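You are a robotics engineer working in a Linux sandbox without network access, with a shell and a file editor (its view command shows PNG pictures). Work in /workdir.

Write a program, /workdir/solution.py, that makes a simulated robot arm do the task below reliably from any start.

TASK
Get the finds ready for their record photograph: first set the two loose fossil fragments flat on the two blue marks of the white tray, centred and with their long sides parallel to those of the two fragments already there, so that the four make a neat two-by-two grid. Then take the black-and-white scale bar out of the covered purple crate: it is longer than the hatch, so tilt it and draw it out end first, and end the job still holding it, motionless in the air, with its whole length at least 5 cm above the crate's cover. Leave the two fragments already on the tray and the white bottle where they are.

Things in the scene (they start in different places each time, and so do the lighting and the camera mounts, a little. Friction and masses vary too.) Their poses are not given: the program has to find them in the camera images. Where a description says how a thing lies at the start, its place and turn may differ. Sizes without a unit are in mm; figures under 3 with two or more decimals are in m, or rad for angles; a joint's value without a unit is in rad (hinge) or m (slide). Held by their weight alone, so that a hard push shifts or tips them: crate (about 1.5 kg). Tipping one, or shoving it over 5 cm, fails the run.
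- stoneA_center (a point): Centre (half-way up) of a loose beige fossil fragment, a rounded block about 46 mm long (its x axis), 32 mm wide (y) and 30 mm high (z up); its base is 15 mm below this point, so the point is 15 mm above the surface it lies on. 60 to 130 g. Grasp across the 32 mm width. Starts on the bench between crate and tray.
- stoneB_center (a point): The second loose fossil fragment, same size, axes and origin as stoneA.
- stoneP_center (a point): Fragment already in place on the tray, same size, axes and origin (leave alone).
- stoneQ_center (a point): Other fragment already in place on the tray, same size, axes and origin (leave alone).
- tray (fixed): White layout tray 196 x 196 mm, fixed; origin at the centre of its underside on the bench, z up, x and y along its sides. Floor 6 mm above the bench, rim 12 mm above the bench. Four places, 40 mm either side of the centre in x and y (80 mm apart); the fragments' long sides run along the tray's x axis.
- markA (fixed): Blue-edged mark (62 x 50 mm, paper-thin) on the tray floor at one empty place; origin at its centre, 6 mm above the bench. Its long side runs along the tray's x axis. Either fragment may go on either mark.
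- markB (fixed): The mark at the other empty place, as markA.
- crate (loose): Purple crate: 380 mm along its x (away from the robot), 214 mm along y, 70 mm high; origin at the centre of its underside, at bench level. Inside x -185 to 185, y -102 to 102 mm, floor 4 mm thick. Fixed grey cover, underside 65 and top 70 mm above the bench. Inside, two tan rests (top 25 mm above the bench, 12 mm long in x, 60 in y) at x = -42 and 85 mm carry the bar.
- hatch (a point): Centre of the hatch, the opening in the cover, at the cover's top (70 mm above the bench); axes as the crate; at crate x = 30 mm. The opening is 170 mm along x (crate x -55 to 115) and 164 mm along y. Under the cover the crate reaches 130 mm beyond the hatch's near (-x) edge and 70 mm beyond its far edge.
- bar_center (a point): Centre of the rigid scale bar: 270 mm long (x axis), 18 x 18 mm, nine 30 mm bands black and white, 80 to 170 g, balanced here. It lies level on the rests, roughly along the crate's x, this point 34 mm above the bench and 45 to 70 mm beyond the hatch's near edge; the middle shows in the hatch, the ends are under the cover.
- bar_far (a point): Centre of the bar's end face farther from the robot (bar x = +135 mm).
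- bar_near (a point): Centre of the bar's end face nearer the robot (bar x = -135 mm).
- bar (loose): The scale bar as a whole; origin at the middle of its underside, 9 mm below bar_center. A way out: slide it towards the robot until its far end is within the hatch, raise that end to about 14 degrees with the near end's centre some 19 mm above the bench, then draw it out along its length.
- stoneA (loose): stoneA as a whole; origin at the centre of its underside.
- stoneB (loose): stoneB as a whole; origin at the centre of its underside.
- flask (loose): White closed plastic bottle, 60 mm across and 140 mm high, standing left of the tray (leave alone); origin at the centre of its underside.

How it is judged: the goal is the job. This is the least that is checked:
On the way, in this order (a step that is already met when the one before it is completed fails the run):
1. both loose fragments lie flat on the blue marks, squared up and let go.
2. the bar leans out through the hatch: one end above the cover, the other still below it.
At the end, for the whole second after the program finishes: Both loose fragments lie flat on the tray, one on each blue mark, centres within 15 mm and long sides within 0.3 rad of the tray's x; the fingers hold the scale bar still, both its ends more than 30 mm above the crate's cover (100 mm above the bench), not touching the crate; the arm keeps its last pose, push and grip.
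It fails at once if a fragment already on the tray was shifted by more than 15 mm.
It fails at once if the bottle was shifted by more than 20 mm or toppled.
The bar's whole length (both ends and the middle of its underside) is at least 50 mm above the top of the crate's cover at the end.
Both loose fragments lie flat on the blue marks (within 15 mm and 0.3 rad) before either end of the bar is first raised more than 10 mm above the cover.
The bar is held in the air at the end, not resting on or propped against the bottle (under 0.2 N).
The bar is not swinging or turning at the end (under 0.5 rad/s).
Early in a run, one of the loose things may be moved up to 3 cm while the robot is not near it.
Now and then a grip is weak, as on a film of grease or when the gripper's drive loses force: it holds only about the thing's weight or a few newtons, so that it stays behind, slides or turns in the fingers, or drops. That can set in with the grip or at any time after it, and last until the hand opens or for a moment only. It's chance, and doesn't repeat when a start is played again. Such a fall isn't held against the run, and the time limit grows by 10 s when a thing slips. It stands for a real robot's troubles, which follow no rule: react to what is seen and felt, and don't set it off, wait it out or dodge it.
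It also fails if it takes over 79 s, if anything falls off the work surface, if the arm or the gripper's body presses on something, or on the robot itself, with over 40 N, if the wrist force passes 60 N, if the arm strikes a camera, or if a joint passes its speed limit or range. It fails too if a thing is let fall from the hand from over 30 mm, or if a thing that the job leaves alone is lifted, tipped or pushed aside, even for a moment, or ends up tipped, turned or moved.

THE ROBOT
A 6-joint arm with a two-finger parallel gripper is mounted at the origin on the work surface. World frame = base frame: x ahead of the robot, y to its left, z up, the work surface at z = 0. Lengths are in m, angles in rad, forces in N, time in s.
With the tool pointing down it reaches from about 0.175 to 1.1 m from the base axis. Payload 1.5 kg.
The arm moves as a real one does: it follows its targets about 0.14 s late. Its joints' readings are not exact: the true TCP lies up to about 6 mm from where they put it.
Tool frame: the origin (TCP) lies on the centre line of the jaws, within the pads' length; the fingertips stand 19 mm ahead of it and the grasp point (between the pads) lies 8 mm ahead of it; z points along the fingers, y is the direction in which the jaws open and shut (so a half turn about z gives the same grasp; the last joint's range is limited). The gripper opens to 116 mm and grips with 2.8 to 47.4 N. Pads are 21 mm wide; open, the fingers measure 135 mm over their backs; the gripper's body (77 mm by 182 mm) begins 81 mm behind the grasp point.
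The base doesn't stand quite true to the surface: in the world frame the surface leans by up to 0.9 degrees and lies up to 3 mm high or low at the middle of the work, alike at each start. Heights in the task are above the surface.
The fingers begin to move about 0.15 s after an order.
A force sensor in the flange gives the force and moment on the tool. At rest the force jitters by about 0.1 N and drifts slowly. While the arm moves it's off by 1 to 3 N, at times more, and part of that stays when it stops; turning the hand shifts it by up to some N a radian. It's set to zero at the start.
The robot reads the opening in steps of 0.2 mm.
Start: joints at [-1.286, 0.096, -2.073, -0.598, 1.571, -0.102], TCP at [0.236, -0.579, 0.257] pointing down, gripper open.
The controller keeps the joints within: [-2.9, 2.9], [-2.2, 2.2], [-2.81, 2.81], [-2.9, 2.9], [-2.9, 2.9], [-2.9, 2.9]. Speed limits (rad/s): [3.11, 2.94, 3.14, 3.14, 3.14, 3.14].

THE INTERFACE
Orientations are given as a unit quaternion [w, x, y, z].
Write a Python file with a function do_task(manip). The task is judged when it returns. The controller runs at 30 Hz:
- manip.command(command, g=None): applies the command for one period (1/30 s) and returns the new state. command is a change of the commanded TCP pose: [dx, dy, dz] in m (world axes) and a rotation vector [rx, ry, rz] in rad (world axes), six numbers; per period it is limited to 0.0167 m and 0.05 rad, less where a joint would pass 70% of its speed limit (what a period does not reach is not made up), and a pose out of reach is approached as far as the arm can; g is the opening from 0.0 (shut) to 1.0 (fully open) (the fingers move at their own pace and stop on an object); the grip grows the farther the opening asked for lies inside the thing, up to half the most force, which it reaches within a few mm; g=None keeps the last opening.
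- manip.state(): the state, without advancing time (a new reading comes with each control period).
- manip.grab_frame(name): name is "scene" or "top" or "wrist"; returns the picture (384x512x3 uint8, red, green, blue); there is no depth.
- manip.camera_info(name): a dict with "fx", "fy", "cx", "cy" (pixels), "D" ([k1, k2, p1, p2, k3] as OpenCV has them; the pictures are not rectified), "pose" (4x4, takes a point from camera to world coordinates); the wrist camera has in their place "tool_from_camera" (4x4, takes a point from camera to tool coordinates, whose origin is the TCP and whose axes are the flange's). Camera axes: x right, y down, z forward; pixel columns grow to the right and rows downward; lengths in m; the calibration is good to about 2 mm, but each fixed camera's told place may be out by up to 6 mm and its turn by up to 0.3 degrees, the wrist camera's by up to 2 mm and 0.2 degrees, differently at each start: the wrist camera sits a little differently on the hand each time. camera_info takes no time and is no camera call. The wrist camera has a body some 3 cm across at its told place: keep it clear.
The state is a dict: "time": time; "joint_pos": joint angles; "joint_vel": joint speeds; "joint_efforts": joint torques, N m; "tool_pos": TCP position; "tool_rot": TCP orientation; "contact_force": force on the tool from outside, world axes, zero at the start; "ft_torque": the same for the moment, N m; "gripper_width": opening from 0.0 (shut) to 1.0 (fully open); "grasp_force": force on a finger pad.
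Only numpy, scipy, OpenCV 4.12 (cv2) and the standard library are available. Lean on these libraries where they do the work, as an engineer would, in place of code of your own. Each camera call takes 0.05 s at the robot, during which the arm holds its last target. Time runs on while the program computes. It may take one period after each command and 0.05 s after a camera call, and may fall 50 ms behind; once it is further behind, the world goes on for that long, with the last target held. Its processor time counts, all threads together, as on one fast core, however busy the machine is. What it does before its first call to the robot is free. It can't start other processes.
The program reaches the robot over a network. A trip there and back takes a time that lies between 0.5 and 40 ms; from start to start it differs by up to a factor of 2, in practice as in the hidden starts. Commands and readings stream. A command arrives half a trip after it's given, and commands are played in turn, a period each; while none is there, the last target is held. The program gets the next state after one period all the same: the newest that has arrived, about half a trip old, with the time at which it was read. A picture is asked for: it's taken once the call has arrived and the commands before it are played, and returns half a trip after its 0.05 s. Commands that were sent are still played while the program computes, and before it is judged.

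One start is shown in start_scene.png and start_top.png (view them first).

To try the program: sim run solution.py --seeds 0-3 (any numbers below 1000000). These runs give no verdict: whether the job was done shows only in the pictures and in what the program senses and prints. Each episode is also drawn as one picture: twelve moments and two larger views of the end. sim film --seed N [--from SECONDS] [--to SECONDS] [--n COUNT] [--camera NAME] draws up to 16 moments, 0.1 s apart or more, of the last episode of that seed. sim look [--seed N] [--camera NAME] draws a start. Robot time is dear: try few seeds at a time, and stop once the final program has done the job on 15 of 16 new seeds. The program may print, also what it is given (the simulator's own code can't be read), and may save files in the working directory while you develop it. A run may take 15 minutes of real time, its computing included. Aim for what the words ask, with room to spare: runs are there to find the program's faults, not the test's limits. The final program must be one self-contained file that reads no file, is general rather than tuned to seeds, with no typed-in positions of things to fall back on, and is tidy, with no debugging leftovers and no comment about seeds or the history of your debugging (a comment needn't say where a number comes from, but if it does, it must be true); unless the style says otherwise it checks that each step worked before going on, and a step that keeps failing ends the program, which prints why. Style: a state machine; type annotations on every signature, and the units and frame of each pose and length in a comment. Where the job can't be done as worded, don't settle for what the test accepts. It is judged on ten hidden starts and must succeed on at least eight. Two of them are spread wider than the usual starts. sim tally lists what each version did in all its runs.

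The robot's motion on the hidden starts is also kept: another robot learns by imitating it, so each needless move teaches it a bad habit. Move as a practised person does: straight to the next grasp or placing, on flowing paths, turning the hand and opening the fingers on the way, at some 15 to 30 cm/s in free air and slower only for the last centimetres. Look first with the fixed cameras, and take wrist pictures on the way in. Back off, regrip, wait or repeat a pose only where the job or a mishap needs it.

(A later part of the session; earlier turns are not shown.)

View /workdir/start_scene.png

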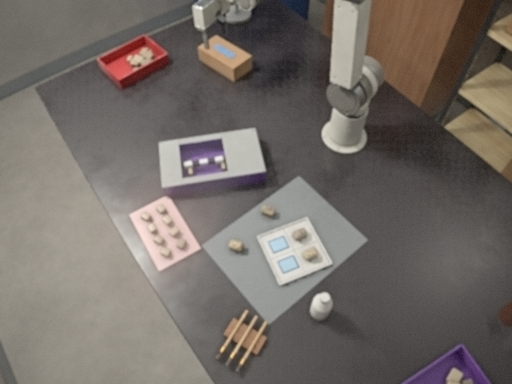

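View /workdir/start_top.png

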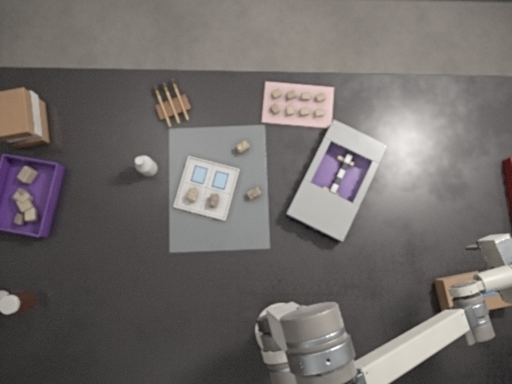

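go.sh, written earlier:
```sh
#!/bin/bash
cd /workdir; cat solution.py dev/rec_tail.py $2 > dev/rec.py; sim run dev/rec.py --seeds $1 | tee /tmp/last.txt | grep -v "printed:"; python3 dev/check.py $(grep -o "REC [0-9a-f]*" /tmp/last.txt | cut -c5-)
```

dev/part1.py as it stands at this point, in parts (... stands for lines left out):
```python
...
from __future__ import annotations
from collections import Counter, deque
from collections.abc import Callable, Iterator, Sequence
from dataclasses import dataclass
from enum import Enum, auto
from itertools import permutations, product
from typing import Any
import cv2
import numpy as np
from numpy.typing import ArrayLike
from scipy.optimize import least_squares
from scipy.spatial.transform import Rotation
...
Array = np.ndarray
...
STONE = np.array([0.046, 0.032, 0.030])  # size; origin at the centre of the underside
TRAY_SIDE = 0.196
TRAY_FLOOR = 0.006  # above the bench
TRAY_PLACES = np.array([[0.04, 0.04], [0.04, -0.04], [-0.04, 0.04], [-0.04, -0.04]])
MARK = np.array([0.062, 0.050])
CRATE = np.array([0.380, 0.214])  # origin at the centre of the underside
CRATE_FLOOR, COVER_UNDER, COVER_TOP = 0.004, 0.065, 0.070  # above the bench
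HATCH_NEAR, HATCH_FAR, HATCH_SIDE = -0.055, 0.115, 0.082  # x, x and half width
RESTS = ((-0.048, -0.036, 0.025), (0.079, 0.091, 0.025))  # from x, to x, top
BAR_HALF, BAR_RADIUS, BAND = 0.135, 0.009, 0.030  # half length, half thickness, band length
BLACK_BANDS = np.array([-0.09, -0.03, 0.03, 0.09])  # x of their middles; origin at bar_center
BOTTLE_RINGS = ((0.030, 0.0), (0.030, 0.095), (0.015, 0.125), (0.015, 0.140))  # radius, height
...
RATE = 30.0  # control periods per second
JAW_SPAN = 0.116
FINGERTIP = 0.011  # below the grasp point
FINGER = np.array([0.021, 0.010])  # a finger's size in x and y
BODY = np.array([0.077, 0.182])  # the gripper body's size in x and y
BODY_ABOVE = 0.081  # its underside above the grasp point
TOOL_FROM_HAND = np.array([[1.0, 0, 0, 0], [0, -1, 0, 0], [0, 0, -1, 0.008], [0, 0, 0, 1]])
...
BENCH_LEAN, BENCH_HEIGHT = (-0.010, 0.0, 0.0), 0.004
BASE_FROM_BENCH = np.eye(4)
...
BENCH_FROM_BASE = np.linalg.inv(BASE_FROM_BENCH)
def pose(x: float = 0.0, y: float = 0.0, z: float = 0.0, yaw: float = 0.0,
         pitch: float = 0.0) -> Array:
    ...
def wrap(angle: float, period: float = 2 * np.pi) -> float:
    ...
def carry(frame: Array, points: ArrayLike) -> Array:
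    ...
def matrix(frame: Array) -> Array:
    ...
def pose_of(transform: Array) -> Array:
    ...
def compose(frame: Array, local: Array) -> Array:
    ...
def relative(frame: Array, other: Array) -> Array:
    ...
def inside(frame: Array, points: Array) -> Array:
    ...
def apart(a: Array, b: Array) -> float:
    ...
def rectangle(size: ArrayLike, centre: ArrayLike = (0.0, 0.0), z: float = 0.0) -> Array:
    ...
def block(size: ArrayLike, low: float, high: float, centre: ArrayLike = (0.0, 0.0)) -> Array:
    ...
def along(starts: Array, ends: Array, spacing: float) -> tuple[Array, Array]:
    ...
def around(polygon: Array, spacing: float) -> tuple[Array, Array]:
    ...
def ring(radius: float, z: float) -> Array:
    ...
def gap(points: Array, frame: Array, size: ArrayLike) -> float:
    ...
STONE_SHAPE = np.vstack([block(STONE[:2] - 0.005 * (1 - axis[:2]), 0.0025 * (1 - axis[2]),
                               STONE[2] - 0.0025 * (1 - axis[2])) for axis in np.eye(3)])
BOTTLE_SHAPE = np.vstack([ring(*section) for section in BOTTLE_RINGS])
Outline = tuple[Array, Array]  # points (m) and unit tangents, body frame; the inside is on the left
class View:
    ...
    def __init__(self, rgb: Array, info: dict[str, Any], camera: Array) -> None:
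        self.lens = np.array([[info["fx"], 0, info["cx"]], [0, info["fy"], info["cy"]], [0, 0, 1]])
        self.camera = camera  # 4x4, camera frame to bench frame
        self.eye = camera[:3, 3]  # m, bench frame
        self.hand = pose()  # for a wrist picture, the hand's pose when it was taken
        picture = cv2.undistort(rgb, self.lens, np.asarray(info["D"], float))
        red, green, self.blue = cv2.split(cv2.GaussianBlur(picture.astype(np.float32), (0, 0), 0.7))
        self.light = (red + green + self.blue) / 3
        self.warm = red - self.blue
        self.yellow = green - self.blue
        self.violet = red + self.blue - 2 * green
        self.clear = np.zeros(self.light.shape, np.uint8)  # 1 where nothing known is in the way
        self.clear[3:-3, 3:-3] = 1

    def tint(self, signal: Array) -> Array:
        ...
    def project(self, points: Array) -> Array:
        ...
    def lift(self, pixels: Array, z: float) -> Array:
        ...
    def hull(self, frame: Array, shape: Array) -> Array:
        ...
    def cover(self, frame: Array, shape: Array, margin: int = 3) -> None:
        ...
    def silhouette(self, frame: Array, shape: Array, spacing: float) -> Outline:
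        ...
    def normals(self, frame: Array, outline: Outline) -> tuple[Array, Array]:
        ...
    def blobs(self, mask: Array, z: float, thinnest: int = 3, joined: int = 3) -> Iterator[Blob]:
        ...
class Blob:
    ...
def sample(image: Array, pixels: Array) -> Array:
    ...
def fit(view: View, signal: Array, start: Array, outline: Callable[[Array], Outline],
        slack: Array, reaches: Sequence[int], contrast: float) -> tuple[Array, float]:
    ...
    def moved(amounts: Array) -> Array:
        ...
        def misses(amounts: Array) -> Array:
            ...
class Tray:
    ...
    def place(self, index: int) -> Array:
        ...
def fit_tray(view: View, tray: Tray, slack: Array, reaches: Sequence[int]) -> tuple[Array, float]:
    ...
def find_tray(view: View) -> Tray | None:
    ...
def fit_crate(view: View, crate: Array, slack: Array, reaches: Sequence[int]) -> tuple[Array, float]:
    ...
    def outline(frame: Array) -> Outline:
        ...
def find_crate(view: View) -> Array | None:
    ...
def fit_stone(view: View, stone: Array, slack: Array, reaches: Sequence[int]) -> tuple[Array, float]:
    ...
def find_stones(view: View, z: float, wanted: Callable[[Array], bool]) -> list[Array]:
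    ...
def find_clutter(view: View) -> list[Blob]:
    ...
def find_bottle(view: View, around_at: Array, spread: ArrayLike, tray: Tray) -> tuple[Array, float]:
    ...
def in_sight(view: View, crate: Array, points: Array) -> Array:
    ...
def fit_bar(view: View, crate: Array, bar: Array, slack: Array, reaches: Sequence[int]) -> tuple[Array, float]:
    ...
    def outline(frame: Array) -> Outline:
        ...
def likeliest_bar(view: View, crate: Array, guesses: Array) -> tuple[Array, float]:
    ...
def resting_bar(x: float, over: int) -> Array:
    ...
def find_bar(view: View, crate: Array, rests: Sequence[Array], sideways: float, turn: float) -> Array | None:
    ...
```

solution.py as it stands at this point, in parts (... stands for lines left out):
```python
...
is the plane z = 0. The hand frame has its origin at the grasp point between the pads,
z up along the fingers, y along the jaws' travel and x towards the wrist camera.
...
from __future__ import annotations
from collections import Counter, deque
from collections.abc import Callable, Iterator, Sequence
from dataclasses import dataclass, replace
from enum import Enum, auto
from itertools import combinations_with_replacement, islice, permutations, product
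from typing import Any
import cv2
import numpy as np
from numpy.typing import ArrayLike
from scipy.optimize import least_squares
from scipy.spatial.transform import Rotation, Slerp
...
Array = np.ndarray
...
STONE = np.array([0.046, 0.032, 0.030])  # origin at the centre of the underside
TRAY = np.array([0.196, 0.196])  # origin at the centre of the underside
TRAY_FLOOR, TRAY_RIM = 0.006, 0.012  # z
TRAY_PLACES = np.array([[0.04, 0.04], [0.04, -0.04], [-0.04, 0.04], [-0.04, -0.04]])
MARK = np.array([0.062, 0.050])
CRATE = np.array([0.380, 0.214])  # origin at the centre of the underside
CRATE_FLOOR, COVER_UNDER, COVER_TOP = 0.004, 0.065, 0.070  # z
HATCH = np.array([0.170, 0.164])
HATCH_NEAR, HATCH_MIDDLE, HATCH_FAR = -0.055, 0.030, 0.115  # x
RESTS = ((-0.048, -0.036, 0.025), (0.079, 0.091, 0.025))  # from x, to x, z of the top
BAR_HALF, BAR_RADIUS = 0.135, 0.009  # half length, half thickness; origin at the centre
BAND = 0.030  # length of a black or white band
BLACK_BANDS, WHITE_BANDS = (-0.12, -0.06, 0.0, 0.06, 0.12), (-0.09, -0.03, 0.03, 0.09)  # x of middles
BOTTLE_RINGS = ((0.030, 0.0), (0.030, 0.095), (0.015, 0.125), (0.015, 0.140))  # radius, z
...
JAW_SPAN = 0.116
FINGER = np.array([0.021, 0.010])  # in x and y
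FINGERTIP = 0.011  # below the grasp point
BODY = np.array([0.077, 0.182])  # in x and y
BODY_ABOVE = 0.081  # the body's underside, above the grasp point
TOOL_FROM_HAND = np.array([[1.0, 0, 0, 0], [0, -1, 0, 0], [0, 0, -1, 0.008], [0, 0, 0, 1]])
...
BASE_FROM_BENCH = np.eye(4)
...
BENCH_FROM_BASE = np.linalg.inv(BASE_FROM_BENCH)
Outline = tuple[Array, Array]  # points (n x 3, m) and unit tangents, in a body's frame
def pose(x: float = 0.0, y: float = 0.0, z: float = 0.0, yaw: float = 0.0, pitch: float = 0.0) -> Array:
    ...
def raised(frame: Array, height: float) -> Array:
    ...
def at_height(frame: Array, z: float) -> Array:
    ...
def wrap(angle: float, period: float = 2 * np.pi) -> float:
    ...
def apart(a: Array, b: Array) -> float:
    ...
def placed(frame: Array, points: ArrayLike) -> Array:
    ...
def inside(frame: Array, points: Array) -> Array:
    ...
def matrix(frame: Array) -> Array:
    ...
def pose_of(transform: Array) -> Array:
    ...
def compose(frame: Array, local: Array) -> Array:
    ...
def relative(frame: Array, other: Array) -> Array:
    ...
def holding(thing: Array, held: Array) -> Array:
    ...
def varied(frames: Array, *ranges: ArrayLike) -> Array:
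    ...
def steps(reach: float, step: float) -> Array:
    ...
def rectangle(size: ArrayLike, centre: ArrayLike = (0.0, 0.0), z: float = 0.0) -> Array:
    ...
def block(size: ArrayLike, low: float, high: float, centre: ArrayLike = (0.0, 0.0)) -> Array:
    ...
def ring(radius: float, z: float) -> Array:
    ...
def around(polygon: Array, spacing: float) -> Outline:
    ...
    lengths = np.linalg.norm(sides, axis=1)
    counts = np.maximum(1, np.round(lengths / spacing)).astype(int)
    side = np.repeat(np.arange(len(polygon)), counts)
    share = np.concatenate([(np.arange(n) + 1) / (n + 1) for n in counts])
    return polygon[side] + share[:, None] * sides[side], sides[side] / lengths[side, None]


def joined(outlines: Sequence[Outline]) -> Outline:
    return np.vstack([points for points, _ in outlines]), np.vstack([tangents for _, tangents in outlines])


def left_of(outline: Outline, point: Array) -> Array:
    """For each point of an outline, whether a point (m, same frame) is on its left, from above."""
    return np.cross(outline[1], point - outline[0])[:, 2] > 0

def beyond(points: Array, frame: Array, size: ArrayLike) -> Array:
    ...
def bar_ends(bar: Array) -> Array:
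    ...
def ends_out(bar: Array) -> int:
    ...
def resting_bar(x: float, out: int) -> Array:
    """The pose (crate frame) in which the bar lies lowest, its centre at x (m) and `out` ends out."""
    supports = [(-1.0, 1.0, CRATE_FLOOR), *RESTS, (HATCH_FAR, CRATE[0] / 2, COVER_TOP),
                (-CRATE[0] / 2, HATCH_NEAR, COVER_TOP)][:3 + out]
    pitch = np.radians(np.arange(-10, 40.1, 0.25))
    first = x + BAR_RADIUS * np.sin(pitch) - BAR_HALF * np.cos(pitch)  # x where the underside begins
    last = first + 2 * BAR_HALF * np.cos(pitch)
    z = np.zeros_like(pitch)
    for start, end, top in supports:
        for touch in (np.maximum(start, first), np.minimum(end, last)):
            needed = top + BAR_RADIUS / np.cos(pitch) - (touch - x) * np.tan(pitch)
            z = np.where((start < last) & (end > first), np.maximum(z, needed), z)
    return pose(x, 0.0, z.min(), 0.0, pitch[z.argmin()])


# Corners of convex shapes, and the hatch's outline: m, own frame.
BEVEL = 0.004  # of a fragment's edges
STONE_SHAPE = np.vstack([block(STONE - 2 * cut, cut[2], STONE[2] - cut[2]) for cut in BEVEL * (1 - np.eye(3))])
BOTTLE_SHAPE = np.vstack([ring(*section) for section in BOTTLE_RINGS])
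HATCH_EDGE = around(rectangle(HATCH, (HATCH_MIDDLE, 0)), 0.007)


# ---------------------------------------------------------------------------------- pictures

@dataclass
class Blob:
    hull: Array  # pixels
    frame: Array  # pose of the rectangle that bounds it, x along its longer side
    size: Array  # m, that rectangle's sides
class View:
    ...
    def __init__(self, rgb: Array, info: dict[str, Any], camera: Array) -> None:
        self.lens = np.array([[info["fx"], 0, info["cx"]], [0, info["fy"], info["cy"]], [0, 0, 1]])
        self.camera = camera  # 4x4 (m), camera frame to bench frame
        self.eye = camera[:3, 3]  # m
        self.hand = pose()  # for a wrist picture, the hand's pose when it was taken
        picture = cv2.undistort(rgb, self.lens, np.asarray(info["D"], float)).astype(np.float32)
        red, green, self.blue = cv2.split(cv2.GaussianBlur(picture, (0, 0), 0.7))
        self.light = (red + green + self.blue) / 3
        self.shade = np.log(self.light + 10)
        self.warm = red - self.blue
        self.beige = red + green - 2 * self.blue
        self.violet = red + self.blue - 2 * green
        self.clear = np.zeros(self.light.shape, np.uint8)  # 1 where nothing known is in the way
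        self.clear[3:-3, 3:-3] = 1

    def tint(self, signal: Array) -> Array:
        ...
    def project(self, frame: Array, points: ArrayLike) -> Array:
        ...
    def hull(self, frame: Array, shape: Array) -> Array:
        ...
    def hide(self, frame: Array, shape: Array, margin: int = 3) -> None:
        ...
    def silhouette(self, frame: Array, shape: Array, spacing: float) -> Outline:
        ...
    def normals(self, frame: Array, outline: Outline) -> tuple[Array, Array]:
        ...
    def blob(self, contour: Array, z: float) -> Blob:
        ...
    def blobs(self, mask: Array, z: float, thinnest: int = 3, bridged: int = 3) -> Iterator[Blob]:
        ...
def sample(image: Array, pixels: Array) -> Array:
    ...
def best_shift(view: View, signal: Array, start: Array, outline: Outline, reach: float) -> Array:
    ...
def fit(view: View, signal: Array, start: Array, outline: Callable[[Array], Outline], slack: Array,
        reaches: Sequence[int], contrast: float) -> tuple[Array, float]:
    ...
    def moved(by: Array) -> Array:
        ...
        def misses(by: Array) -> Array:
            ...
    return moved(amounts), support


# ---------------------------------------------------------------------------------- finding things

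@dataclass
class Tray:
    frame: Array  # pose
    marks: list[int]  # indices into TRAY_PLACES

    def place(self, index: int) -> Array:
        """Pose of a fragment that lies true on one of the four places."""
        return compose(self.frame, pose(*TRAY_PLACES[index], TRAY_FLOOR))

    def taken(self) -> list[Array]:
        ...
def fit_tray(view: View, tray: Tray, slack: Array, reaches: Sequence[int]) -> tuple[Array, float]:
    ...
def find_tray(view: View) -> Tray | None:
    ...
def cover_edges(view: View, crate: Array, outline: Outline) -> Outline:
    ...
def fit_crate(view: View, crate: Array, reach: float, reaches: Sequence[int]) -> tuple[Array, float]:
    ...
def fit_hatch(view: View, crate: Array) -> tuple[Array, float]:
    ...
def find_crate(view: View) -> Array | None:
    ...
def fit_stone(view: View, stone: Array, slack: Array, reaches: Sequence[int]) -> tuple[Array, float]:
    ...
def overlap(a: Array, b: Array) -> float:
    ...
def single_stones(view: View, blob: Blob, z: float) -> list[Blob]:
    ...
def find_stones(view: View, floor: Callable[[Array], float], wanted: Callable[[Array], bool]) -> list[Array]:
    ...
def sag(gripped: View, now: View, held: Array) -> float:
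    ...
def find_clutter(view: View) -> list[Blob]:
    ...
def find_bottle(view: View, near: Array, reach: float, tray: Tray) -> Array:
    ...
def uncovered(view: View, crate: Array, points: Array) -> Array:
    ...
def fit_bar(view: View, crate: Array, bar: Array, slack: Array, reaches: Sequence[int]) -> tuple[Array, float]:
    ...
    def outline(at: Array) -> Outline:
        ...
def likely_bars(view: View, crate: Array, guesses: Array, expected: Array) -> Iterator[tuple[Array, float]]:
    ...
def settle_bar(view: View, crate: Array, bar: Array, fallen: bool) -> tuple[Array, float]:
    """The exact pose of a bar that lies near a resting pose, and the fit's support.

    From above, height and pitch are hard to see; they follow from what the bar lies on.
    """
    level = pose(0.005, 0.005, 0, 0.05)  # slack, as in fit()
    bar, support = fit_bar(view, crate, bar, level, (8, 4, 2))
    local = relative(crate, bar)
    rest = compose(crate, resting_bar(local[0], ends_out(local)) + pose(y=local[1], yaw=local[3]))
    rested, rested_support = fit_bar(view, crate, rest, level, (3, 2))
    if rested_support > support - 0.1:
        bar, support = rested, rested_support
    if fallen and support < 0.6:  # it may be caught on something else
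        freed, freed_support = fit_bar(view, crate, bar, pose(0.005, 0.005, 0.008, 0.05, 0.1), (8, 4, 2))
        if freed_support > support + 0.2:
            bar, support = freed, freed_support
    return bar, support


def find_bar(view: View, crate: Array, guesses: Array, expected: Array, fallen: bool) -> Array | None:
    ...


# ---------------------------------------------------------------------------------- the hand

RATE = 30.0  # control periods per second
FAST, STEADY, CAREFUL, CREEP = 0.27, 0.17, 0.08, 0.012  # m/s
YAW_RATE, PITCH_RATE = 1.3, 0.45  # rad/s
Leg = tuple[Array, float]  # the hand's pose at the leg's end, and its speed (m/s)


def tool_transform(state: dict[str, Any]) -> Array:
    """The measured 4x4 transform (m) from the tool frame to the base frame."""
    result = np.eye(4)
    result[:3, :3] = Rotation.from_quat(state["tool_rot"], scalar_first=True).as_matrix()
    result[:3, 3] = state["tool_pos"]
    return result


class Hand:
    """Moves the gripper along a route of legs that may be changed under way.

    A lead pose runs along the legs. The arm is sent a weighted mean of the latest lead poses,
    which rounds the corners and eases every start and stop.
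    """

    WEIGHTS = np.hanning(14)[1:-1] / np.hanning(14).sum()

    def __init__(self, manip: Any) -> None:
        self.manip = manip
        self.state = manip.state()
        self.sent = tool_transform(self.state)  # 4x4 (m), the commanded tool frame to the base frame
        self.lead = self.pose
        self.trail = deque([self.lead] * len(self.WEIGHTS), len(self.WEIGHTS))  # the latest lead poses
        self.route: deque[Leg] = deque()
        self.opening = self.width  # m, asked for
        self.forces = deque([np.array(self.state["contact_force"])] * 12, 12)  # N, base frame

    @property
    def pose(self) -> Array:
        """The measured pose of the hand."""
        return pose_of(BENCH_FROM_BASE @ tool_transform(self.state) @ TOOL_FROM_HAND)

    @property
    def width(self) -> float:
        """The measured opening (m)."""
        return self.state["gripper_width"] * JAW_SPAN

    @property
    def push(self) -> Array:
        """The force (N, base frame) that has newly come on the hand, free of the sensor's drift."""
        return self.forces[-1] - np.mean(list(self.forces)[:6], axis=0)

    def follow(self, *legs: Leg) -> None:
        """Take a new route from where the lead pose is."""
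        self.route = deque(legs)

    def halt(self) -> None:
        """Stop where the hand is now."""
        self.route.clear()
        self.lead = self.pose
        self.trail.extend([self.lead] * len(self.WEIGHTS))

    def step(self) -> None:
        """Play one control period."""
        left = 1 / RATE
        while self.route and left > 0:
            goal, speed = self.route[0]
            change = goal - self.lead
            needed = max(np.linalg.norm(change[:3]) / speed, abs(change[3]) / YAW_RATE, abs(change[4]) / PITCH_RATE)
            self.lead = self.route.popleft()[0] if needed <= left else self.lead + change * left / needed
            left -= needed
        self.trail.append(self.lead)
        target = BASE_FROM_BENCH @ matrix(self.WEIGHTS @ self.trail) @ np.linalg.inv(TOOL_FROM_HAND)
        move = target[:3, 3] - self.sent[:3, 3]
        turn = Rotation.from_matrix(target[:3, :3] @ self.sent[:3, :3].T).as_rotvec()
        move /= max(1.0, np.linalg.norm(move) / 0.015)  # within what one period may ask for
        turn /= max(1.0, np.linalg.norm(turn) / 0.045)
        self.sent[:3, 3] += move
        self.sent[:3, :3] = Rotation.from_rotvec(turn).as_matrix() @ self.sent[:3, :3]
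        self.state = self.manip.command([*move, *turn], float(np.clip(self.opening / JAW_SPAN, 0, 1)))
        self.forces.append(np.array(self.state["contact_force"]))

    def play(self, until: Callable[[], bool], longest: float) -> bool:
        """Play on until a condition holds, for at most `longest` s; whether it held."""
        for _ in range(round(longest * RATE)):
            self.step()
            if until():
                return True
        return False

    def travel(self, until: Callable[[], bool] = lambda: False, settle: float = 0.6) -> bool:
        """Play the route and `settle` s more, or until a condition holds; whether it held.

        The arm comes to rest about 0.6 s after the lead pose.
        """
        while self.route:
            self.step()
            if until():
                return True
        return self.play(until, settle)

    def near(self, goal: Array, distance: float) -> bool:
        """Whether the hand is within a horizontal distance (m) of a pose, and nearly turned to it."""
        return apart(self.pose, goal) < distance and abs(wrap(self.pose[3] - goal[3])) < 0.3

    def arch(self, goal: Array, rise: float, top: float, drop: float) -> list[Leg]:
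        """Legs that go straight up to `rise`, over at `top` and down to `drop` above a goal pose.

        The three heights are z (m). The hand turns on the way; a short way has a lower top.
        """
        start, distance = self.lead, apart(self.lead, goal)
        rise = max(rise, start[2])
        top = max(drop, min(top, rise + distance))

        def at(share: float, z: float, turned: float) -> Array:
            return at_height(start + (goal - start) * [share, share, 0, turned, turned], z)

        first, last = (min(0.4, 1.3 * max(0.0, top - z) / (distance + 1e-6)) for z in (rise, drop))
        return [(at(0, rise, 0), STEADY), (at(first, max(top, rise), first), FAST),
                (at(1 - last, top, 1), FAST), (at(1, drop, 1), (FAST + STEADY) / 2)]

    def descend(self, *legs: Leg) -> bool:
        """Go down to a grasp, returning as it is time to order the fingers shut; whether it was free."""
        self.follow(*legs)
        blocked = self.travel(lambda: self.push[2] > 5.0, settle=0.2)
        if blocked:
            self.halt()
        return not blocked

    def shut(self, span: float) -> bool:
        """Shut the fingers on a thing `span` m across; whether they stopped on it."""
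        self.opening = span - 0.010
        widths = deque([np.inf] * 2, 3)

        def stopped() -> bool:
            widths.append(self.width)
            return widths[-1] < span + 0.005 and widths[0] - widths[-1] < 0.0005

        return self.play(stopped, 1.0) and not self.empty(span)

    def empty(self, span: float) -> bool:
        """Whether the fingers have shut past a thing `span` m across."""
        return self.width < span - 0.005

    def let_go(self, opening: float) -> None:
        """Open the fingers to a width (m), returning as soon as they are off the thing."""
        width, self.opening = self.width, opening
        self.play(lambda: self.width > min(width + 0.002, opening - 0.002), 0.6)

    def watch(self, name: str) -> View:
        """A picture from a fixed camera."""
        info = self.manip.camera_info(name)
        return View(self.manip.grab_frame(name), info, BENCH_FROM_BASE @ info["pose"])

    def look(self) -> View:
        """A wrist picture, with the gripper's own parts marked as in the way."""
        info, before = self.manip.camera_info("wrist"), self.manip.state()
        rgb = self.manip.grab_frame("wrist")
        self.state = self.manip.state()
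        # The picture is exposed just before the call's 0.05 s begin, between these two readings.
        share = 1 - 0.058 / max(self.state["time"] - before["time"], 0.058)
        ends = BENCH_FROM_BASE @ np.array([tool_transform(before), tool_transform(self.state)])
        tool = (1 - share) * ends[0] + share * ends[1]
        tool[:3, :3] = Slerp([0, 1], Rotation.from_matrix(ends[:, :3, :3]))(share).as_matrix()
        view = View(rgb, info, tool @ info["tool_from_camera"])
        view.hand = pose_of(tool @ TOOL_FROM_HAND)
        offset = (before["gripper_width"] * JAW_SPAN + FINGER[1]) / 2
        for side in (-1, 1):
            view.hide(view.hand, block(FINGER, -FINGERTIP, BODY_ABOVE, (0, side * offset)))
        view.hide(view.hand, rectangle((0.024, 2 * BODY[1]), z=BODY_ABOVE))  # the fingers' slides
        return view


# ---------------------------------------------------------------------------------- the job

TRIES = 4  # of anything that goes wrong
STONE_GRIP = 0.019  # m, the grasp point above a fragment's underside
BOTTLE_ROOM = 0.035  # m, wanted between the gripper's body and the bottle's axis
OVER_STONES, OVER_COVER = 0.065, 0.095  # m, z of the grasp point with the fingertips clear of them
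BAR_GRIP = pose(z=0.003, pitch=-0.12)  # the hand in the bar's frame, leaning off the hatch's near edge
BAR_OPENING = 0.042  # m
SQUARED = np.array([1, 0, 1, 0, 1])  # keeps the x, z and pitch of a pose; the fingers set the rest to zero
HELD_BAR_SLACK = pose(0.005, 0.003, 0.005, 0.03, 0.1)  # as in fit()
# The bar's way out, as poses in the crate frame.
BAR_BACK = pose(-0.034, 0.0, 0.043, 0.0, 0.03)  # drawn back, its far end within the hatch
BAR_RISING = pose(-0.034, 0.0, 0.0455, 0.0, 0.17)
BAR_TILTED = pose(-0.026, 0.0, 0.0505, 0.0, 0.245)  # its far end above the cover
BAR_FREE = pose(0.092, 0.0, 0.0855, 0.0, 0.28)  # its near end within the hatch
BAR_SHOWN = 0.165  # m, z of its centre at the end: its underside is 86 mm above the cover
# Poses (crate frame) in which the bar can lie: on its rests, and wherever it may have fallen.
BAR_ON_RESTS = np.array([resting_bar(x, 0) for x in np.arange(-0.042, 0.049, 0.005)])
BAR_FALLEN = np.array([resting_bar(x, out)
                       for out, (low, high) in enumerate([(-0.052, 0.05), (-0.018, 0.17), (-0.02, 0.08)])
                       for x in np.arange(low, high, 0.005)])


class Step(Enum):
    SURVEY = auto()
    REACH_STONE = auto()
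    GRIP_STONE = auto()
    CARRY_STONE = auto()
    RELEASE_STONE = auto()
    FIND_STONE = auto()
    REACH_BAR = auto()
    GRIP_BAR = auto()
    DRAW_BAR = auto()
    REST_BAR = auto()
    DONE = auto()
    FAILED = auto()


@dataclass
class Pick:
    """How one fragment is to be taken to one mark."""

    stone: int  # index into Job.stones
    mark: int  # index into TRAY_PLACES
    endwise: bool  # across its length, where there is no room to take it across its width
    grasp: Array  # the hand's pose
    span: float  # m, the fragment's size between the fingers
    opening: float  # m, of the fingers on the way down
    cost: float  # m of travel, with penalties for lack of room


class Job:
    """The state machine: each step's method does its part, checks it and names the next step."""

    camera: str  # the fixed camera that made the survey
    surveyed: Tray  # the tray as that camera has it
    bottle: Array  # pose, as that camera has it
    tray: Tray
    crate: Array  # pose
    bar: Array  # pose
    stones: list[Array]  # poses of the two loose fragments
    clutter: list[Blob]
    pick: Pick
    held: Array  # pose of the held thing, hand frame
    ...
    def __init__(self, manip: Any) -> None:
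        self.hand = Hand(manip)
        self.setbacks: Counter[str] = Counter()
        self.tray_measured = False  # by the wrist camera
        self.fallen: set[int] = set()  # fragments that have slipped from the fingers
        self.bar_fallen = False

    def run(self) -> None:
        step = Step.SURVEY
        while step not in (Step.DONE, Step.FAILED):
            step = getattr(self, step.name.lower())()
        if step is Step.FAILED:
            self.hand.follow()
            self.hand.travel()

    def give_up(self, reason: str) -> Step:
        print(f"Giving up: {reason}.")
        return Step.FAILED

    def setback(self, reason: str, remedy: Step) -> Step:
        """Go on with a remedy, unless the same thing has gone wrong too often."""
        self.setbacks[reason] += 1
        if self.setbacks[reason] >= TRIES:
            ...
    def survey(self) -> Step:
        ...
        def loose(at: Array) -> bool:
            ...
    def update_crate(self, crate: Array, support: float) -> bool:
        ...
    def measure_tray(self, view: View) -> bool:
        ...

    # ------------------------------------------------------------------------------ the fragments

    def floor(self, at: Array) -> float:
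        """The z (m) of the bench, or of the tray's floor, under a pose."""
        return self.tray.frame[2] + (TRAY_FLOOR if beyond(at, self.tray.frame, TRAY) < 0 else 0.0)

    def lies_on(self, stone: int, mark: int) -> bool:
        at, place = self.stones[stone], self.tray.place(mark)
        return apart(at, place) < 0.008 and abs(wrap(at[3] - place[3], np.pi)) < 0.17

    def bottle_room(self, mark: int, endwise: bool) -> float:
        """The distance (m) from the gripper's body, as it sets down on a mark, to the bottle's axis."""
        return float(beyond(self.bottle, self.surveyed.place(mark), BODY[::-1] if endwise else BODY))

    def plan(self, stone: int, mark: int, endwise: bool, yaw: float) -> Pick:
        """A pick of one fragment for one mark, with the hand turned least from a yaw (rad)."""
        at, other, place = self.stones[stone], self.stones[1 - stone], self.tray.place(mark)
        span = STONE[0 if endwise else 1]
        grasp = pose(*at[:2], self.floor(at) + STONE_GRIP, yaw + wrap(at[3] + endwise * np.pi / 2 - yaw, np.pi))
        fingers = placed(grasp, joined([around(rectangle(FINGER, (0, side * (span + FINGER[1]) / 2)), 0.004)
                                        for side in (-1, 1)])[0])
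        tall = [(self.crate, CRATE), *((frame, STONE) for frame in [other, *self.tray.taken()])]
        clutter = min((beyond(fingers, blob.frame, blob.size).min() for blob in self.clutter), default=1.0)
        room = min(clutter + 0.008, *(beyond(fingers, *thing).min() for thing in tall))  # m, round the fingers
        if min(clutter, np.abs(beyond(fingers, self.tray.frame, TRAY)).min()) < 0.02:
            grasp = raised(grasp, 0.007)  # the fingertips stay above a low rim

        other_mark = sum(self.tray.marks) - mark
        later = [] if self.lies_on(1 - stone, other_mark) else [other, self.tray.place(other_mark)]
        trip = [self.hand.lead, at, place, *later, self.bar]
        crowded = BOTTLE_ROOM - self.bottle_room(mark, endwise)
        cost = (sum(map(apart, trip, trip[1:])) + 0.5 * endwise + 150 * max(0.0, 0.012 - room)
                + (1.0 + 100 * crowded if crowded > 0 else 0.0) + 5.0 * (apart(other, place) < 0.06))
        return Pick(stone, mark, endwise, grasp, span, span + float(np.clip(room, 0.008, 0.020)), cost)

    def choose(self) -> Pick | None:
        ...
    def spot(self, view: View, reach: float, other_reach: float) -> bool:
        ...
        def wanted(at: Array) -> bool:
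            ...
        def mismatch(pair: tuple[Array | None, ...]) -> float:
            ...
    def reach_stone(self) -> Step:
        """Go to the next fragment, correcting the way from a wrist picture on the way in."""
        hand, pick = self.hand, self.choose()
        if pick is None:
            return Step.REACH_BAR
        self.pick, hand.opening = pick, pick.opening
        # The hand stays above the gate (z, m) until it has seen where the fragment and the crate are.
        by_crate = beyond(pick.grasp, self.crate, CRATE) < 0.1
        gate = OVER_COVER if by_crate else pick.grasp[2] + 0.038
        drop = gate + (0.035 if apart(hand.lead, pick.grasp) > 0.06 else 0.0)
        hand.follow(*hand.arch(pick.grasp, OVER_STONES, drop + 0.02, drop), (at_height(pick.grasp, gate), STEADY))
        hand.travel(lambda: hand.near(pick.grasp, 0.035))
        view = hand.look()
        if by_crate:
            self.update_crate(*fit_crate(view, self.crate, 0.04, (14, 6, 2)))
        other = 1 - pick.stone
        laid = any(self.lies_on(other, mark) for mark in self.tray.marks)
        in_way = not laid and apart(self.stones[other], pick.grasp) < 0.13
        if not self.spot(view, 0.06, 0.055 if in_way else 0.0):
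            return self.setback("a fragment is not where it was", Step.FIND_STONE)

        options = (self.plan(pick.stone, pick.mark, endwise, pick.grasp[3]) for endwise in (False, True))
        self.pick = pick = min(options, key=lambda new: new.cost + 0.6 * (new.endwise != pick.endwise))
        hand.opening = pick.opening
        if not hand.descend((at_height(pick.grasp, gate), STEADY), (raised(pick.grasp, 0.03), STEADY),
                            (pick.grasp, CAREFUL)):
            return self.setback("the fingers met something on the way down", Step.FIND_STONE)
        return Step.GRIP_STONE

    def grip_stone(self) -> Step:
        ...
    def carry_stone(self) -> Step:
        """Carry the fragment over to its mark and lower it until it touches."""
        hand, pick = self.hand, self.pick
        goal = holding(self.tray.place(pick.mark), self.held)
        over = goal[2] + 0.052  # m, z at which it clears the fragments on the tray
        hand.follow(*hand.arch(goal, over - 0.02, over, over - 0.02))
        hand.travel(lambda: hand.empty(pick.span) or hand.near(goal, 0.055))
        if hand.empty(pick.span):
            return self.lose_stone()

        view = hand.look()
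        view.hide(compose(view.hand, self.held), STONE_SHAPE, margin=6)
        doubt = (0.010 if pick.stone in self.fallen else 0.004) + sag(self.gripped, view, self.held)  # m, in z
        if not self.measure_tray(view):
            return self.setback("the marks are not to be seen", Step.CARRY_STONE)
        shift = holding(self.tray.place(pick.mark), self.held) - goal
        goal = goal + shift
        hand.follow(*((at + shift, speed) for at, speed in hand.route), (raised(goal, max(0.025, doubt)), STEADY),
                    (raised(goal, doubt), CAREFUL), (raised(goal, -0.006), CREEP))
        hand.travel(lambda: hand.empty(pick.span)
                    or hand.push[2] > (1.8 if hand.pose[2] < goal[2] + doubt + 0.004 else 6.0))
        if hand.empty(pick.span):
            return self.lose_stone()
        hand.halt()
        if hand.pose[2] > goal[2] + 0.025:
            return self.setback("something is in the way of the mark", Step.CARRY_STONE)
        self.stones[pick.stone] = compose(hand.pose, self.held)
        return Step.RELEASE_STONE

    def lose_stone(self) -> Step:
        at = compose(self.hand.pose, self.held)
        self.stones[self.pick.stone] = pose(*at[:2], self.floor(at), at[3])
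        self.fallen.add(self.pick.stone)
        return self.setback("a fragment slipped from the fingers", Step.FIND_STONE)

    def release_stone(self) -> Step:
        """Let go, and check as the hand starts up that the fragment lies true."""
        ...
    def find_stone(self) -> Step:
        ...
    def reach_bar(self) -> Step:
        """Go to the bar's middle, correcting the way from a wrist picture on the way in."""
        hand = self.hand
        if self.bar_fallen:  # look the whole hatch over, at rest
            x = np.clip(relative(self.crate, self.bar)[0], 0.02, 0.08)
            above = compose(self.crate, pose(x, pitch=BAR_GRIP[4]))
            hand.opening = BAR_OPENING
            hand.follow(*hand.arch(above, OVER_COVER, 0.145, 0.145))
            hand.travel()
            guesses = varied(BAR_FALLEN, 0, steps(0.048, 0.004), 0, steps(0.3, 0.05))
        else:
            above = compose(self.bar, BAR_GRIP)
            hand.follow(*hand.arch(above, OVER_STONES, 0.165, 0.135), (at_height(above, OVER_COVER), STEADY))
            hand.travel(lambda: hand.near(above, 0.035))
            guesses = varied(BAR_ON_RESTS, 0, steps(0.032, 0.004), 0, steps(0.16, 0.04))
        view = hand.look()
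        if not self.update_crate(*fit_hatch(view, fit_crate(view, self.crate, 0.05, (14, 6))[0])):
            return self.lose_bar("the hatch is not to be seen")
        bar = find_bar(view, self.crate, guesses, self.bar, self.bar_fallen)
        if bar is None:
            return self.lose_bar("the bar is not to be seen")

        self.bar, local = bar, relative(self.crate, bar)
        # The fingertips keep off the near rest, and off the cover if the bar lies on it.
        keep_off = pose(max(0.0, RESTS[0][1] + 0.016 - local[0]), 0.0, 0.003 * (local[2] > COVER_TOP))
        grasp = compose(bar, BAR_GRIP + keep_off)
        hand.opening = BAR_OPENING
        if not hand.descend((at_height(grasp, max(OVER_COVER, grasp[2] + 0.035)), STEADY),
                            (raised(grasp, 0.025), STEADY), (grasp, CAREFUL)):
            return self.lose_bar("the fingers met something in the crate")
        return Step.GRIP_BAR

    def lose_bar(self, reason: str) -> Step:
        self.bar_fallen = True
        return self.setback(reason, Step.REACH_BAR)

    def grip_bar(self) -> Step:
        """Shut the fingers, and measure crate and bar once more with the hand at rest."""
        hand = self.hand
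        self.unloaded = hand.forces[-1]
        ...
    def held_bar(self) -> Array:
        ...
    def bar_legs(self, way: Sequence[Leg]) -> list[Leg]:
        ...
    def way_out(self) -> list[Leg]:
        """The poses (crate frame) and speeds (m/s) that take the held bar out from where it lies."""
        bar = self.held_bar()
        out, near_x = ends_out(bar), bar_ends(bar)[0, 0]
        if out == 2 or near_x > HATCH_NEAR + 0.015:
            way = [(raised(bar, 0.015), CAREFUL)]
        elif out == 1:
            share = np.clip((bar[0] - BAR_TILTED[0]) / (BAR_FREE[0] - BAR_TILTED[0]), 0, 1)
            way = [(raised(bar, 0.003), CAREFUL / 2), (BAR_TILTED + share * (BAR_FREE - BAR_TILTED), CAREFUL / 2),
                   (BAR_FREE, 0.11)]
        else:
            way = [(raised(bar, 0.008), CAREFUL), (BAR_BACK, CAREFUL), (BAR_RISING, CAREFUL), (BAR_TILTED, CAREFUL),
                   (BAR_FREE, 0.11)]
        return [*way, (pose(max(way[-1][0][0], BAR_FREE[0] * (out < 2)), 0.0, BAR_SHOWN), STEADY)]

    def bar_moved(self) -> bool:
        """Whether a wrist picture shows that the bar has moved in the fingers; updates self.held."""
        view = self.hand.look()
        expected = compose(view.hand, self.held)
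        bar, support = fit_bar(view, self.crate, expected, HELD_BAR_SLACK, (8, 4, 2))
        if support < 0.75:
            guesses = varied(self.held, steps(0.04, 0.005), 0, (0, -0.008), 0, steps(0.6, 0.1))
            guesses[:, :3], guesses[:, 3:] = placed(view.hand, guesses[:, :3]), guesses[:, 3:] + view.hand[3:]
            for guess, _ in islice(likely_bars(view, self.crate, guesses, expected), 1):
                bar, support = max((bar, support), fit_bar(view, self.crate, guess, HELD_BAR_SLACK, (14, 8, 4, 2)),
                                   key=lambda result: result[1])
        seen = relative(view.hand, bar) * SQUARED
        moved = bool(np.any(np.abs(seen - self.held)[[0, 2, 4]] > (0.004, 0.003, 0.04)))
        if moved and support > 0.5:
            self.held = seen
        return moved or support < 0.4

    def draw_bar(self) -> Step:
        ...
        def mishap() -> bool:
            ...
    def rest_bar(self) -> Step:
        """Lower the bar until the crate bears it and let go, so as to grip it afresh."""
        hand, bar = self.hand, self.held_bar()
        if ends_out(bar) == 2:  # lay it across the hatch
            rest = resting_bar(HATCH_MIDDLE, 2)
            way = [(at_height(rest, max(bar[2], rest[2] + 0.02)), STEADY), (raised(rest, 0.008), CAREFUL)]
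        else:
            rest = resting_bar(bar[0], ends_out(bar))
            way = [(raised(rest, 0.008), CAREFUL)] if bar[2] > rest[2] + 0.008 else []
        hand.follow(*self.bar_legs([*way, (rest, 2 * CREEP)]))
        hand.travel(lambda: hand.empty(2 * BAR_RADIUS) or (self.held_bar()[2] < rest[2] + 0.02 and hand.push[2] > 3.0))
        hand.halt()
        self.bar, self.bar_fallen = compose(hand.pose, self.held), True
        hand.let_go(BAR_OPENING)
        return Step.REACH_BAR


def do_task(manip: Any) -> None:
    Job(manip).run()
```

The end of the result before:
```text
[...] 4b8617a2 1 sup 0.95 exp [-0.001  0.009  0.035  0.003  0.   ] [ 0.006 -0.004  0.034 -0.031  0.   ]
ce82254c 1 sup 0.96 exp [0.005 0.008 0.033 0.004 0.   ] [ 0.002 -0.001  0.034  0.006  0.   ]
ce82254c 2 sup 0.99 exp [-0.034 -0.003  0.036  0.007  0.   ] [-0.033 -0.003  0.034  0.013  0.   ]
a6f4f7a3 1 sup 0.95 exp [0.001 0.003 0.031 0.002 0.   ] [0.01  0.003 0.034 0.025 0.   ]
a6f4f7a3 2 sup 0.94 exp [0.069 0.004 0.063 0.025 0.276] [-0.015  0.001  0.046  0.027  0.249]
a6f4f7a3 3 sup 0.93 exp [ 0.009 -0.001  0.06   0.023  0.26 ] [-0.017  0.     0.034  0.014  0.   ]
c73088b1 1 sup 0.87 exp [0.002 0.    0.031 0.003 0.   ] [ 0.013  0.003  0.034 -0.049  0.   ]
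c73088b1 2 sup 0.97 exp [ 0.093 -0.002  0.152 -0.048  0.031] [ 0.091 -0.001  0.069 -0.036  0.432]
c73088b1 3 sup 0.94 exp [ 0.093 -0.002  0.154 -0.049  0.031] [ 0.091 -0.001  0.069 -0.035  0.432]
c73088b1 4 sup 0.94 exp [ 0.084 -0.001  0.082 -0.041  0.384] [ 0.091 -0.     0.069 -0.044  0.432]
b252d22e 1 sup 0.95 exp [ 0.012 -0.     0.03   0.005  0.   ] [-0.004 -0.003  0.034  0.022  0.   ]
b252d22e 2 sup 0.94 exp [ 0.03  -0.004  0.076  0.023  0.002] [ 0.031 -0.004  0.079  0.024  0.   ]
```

```bash
cd /workdir && cat > /tmp/e3.py <<'E'
exec(open('dev/ed.py').read())
rep("BAR_GRIP = pose(z=0.003, pitch=-0.12)  # the hand in the bar's frame, leaning off the hatch's near edge",
    "BAR_GRIP = pose(z=0.001, pitch=-0.12)  # m, rad: the hand in the bar's frame, leaning off the hatch's near edge")
rep('''        keep_off = pose(max(0.0, RESTS[0][1] + 0.016 - local[0]), 0.0, 0.003 * (local[2] > COVER_TOP))
''','''        on_cover = local[2] > COVER_TOP and beyond(local, pose(HATCH_MIDDLE), HATCH) > -0.035
        keep_off = pose(max(0.0, RESTS[0][1] + 0.016 - local[0]), 0.0, 0.005 * on_cover)  # m, bar frame
''')
rep("    frame: Array  # pose of the rectangle that bounds it, x along its longer side","    frame: Array  # pose (m, rad, bench frame) of the rectangle that bounds it, x along its longer side")
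rep("        self.eye = camera[:3, 3]  # m\n","        self.eye = camera[:3, 3]  # m, bench frame\n")
rep("# for a wrist picture, the hand's pose when it was taken","# m, rad, bench frame: for a wrist picture, the hand's pose when it was taken")
rep("    frame: Array  # pose\n","    frame: Array  # pose: m, rad, bench frame\n")
rep("# the hand's pose at the leg's end, and its speed (m/s)","# the hand's pose (m, rad, bench frame) at the leg's end, and its speed (m/s)")
rep("        self.lead = self.pose\n        self.trail = deque","        self.lead = self.pose  # m, rad, bench frame\n        self.trail = deque")
rep("    grasp: Array  # the hand's pose\n","    grasp: Array  # the hand's pose: m, rad, bench frame\n")
rep("    bottle: Array  # pose, as that camera has it","    bottle: Array  # pose (m, rad, bench frame), as that camera has it")
rep("    crate: Array  # pose\n    bar: Array  # pose\n    stones: list[Array]  # poses of the two loose fragments",
    "    crate: Array  # pose: m, rad, bench frame\n    bar: Array  # pose: m, rad, bench frame\n    stones: list[Array]  # poses of the two loose fragments: m, rad, bench frame")
rep("# pose of the held thing, hand frame","# pose of the held thing: m, rad, hand frame")
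rep("# The bar's way out, as poses in the crate frame.","# The bar's way out, as poses: m, rad, crate frame.")
rep("# Poses (crate frame) in which the bar can lie","# Poses (m, rad, crate frame) in which the bar can lie")
rep("0.03, 0.1)  # as in fit()","0.03, 0.1)  # m, rad, bar frame: as in fit()")
rep("# slack, as in fit()","# m, rad, bar frame: slack, as in fit()")
rep("BEVEL = 0.004  # of a fragment's edges","BEVEL = 0.004  # m, of a fragment's edges")
rep("# m, z of the grasp point with the fingertips clear of them","# m, bench z of the grasp point with the fingertips clear of them")
rep("# m, z of its centre at the end: its underside is 86 mm above the cover","# m, crate z of its centre at the end: its underside is 86 mm above the cover")
rep("BAR_OPENING = 0.042  # m\n","BAR_OPENING = 0.042  # m, between the fingers\n")
rep('''def joined(outlines: Sequence[Outline]) -> Outline:
''','''def joined(outlines: Sequence[Outline]) -> Outline:
    """Several outlines (m, one frame) as one."""
''')
rep('''    def lies_on(self, stone: int, mark: int) -> bool:
''','''    def lies_on(self, stone: int, mark: int) -> bool:
        """Whether a fragment, as last seen, lies centred and square on a mark."""
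''')
rep('''    def lose_stone(self) -> Step:
''','''    def lose_stone(self) -> Step:
        """Note that the fragment has fallen, and where to look for it."""
''')
rep('''    def lose_bar(self, reason: str) -> Step:
''','''    def lose_bar(self, reason: str) -> Step:
        """Note that the bar may lie anywhere in or on the crate, and go to look for it."""
''')
rep('''    def run(self) -> None:
''','''    def run(self) -> None:
        """Play the steps until the job is done or given up; either way the arm ends at rest."""
''')
rep('''    def give_up(self, reason: str) -> Step:
''','''    def give_up(self, reason: str) -> Step:
        """End the job, saying why."""
''')
rep('''def do_task(manip: Any) -> None:
''','''def do_task(manip: Any) -> None:
    """Do the whole job with the robot."""
''')
rep('''        drop = gate + (0.035 if apart(hand.lead, pick.grasp) > 0.06 else 0.0)
''','''        drop = gate + (0.035 if apart(hand.lead, pick.grasp) > 0.06 else 0.0)  # m, bench z
''')
rep('''        goal = holding(self.tray.place(pick.mark), self.held)
        over = goal[2] + 0.052  # m, z at''','''        goal = holding(self.tray.place(pick.mark), self.held)  # the hand's pose: m, rad, bench frame
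        over = goal[2] + 0.052  # m, bench z at''')
rep("        self.bar, local = bar, relative(self.crate, bar)\n","        self.bar, local = bar, relative(self.crate, bar)  # m, rad: bench frame, crate frame\n")
rep("        grasp = compose(bar, BAR_GRIP + keep_off)\n","        grasp = compose(bar, BAR_GRIP + keep_off)  # the hand's pose: m, rad, bench frame\n")
rep('''        bar = self.held_bar()
        out, near_x''','''        bar = self.held_bar()  # m, rad, crate frame
        out, near_x''')
rep("        hand, bar = self.hand, self.held_bar()\n","        hand, bar = self.hand, self.held_bar()  # m, rad, crate frame\n")
rep("        seen = relative(view.hand, bar) * SQUARED\n","        seen = relative(view.hand, bar) * SQUARED  # m, rad, hand frame\n")
rep("            x = np.clip(relative(self.crate, self.bar)[0], 0.02, 0.08)\n","            x = np.clip(relative(self.crate, self.bar)[0], 0.02, 0.08)  # m, crate frame\n")
rep("        span = STONE[0 if endwise else 1]\n","        span = STONE[0 if endwise else 1]  # m\n")
rep("        crowded = BOTTLE_ROOM - self.bottle_room(mark, endwise)\n","        crowded = BOTTLE_ROOM - self.bottle_room(mark, endwise)  # m\n")
save()
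E
python3 /tmp/e3.py; awk 'length>120{print FILENAME": "FNR": "length}' solution.py
python3 - <<'E'
import ast,re
src=open('/workdir/solution.py').read(); t=ast.parse(src)
for n in ast.walk(t):
    if isinstance(n,ast.FunctionDef):
        if n.returns is None or any(a.annotation is None and a.arg!='self' for a in n.args.args): print('unannotated',n.name)
names=set()
for n in ast.walk(t):
    if isinstance(n,(ast.FunctionDef,ast.ClassDef)): names.add(n.name)
    if isinstance(n,ast.Name) and isinstance(n.ctx,ast.Store): names.add(n.id)
    if isinstance(n,ast.alias): names.add(n.asname or n.name)
print([n for n in names if len(re.findall(r'\b'+re.escape(n)+r'\b',src))<2])
E
grep -n -i "seed\|debug\|todo\|print(" solution.py
dev/go.sh 400-403
```

```text
['draw_bar', 'do_task', 'rest_bar', 'release_stone', 'annotations', 'grip_bar', 'reach_stone', 'reach_bar', 'carry_stone', 'find_stone', 'grip_stone']
869:        print(f"Giving up: {reason}.")
877:        print(f"{self.hand.state['time']:.1f} s: {reason}; trying again.")
seed 400: ran (20.55 s, 0.15 s of it while the program computed)
  peaks (forces smoothed over 0.04 s; joint_speed as a share of its limit): {'wrist_N': 7.39, 'joint_speed': 0.49}
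    REC 836caac3 survey@0.0 reach_stone@0.1 grip_stone@3.7 carry_stone@4.2 release_stone@6.6 reach_stone@7.0 grip_stone@8.8 carry_stone@9.3 release_stone@11.6 reach_stone@12.0 reach_bar@12.0 grip_bar@15.2 draw_bar@15.7 end@19.2
seed 401: ran (23.14 s, 0.17 s of it while the program computed)
  peaks (forces smoothed over 0.04 s; joint_speed as a share of its limit): {'wrist_N': 9.02, 'joint_speed': 0.32}
    REC bec2fad1 survey@0.0 reach_stone@0.2 grip_stone@4.0 carry_stone@4.4 release_stone@7.8 reach_stone@8.2 grip_stone@10.6 carry_stone@11.1 release_stone@13.6 reach_stone@14.0 reach_bar@14.0 grip_bar@17.6 draw_bar@18.1 end@21.8
seed 402: ran (22.01 s, 0.16 s of it while the program computed)
  peaks (forces smoothed over 0.04 s; joint_speed as a share of its limit): {'wrist_N': 12.18, 'joint_speed': 0.56}
    REC 5d010750 survey@0.0 reach_stone@0.2 grip_stone@4.2 carry_stone@4.7 release_stone@7.5 reach_stone@7.8 grip_stone@9.8 carry_stone@10.3 release_stone@12.8 reach_stone@13.2 reach_bar@13.2 grip_bar@16.5 draw_bar@17.0 end@20.6
seed 403: ran (21.22 s, 0.15 s of it while the program computed)
  peaks (forces smoothed over 0.04 s; joint_speed as a share of its limit): {'wrist_N': 8.41, 'joint_speed': 0.33}
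    REC 28fa1b12 survey@0.0 reach_stone@0.1 grip_stone@4.0 carry_stone@4.5 release_stone@6.8 reach_stone@7.2 grip_stone@9.7 carry_stone@10.2 release_stone@12.7 reach_stone@13.1 reach_bar@13.1 grip_bar@15.8 draw_bar@16.3 end@19.9
seed 400 drawn, picture: /workdir/pics/film_20_400.png
seed 401 drawn, picture: /workdir/pics/film_20_401.png
seed 402 drawn, picture: /workdir/pics/film_20_402.png
seed 403 drawn, picture: /workdir/pics/film_20_403.png
4 run
836caac3 [2.5 -0.4 mm 0.01 rad dz -0.7 F 9] [0.6 -0.2 mm -0.02 rad dz 0.5 F 10] clr [ 8.8  6.5  8.8 16.4 10.8 13.1] held [ -0.1  -5.3 123.3] last look [-0.  -0.1 -1.1] 1.00 above 84 z 1.0 1.3
bec2fad1 [1.2 0.7 mm -0.00 rad dz -0.4 F 7] [0.7 -1.2 mm -0.01 rad dz -0.1 F 11] clr [ 7.6  5.9  7.4 16.2  9.7 12.8] held [  0.1  -4.4 124.5] last look [-0.  -0.1 -2.5] 1.00 above 84 z 1.6 2.2
5d010750 [-0.3 -0.2 mm -0.02 rad dz 1.7 F 11] [1.2 -0.8 mm -0.02 rad dz 0.5 F 14] clr [ 8.5  7.   8.9 16.9 10.6 11.9] held [  0.1  -3.5 114.3] last look [ 0.4  0.9 12.3] 0.96 above 84 z -0.6 -1.2
28fa1b12 [0.9 -0.0 mm -0.00 rad dz 0.9 F 10] [0.5 -1.2 mm 0.01 rad dz -0.5 F 12] clr [ 8.7  6.7  8.7 16.4 11.  13.5] held [ -0.2  -5.6 121.9] last look [ 0.   0.  -0.1] 0.93 above 84 z 0.7 0.0
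```

View /workdir/pics/film_20_402.png

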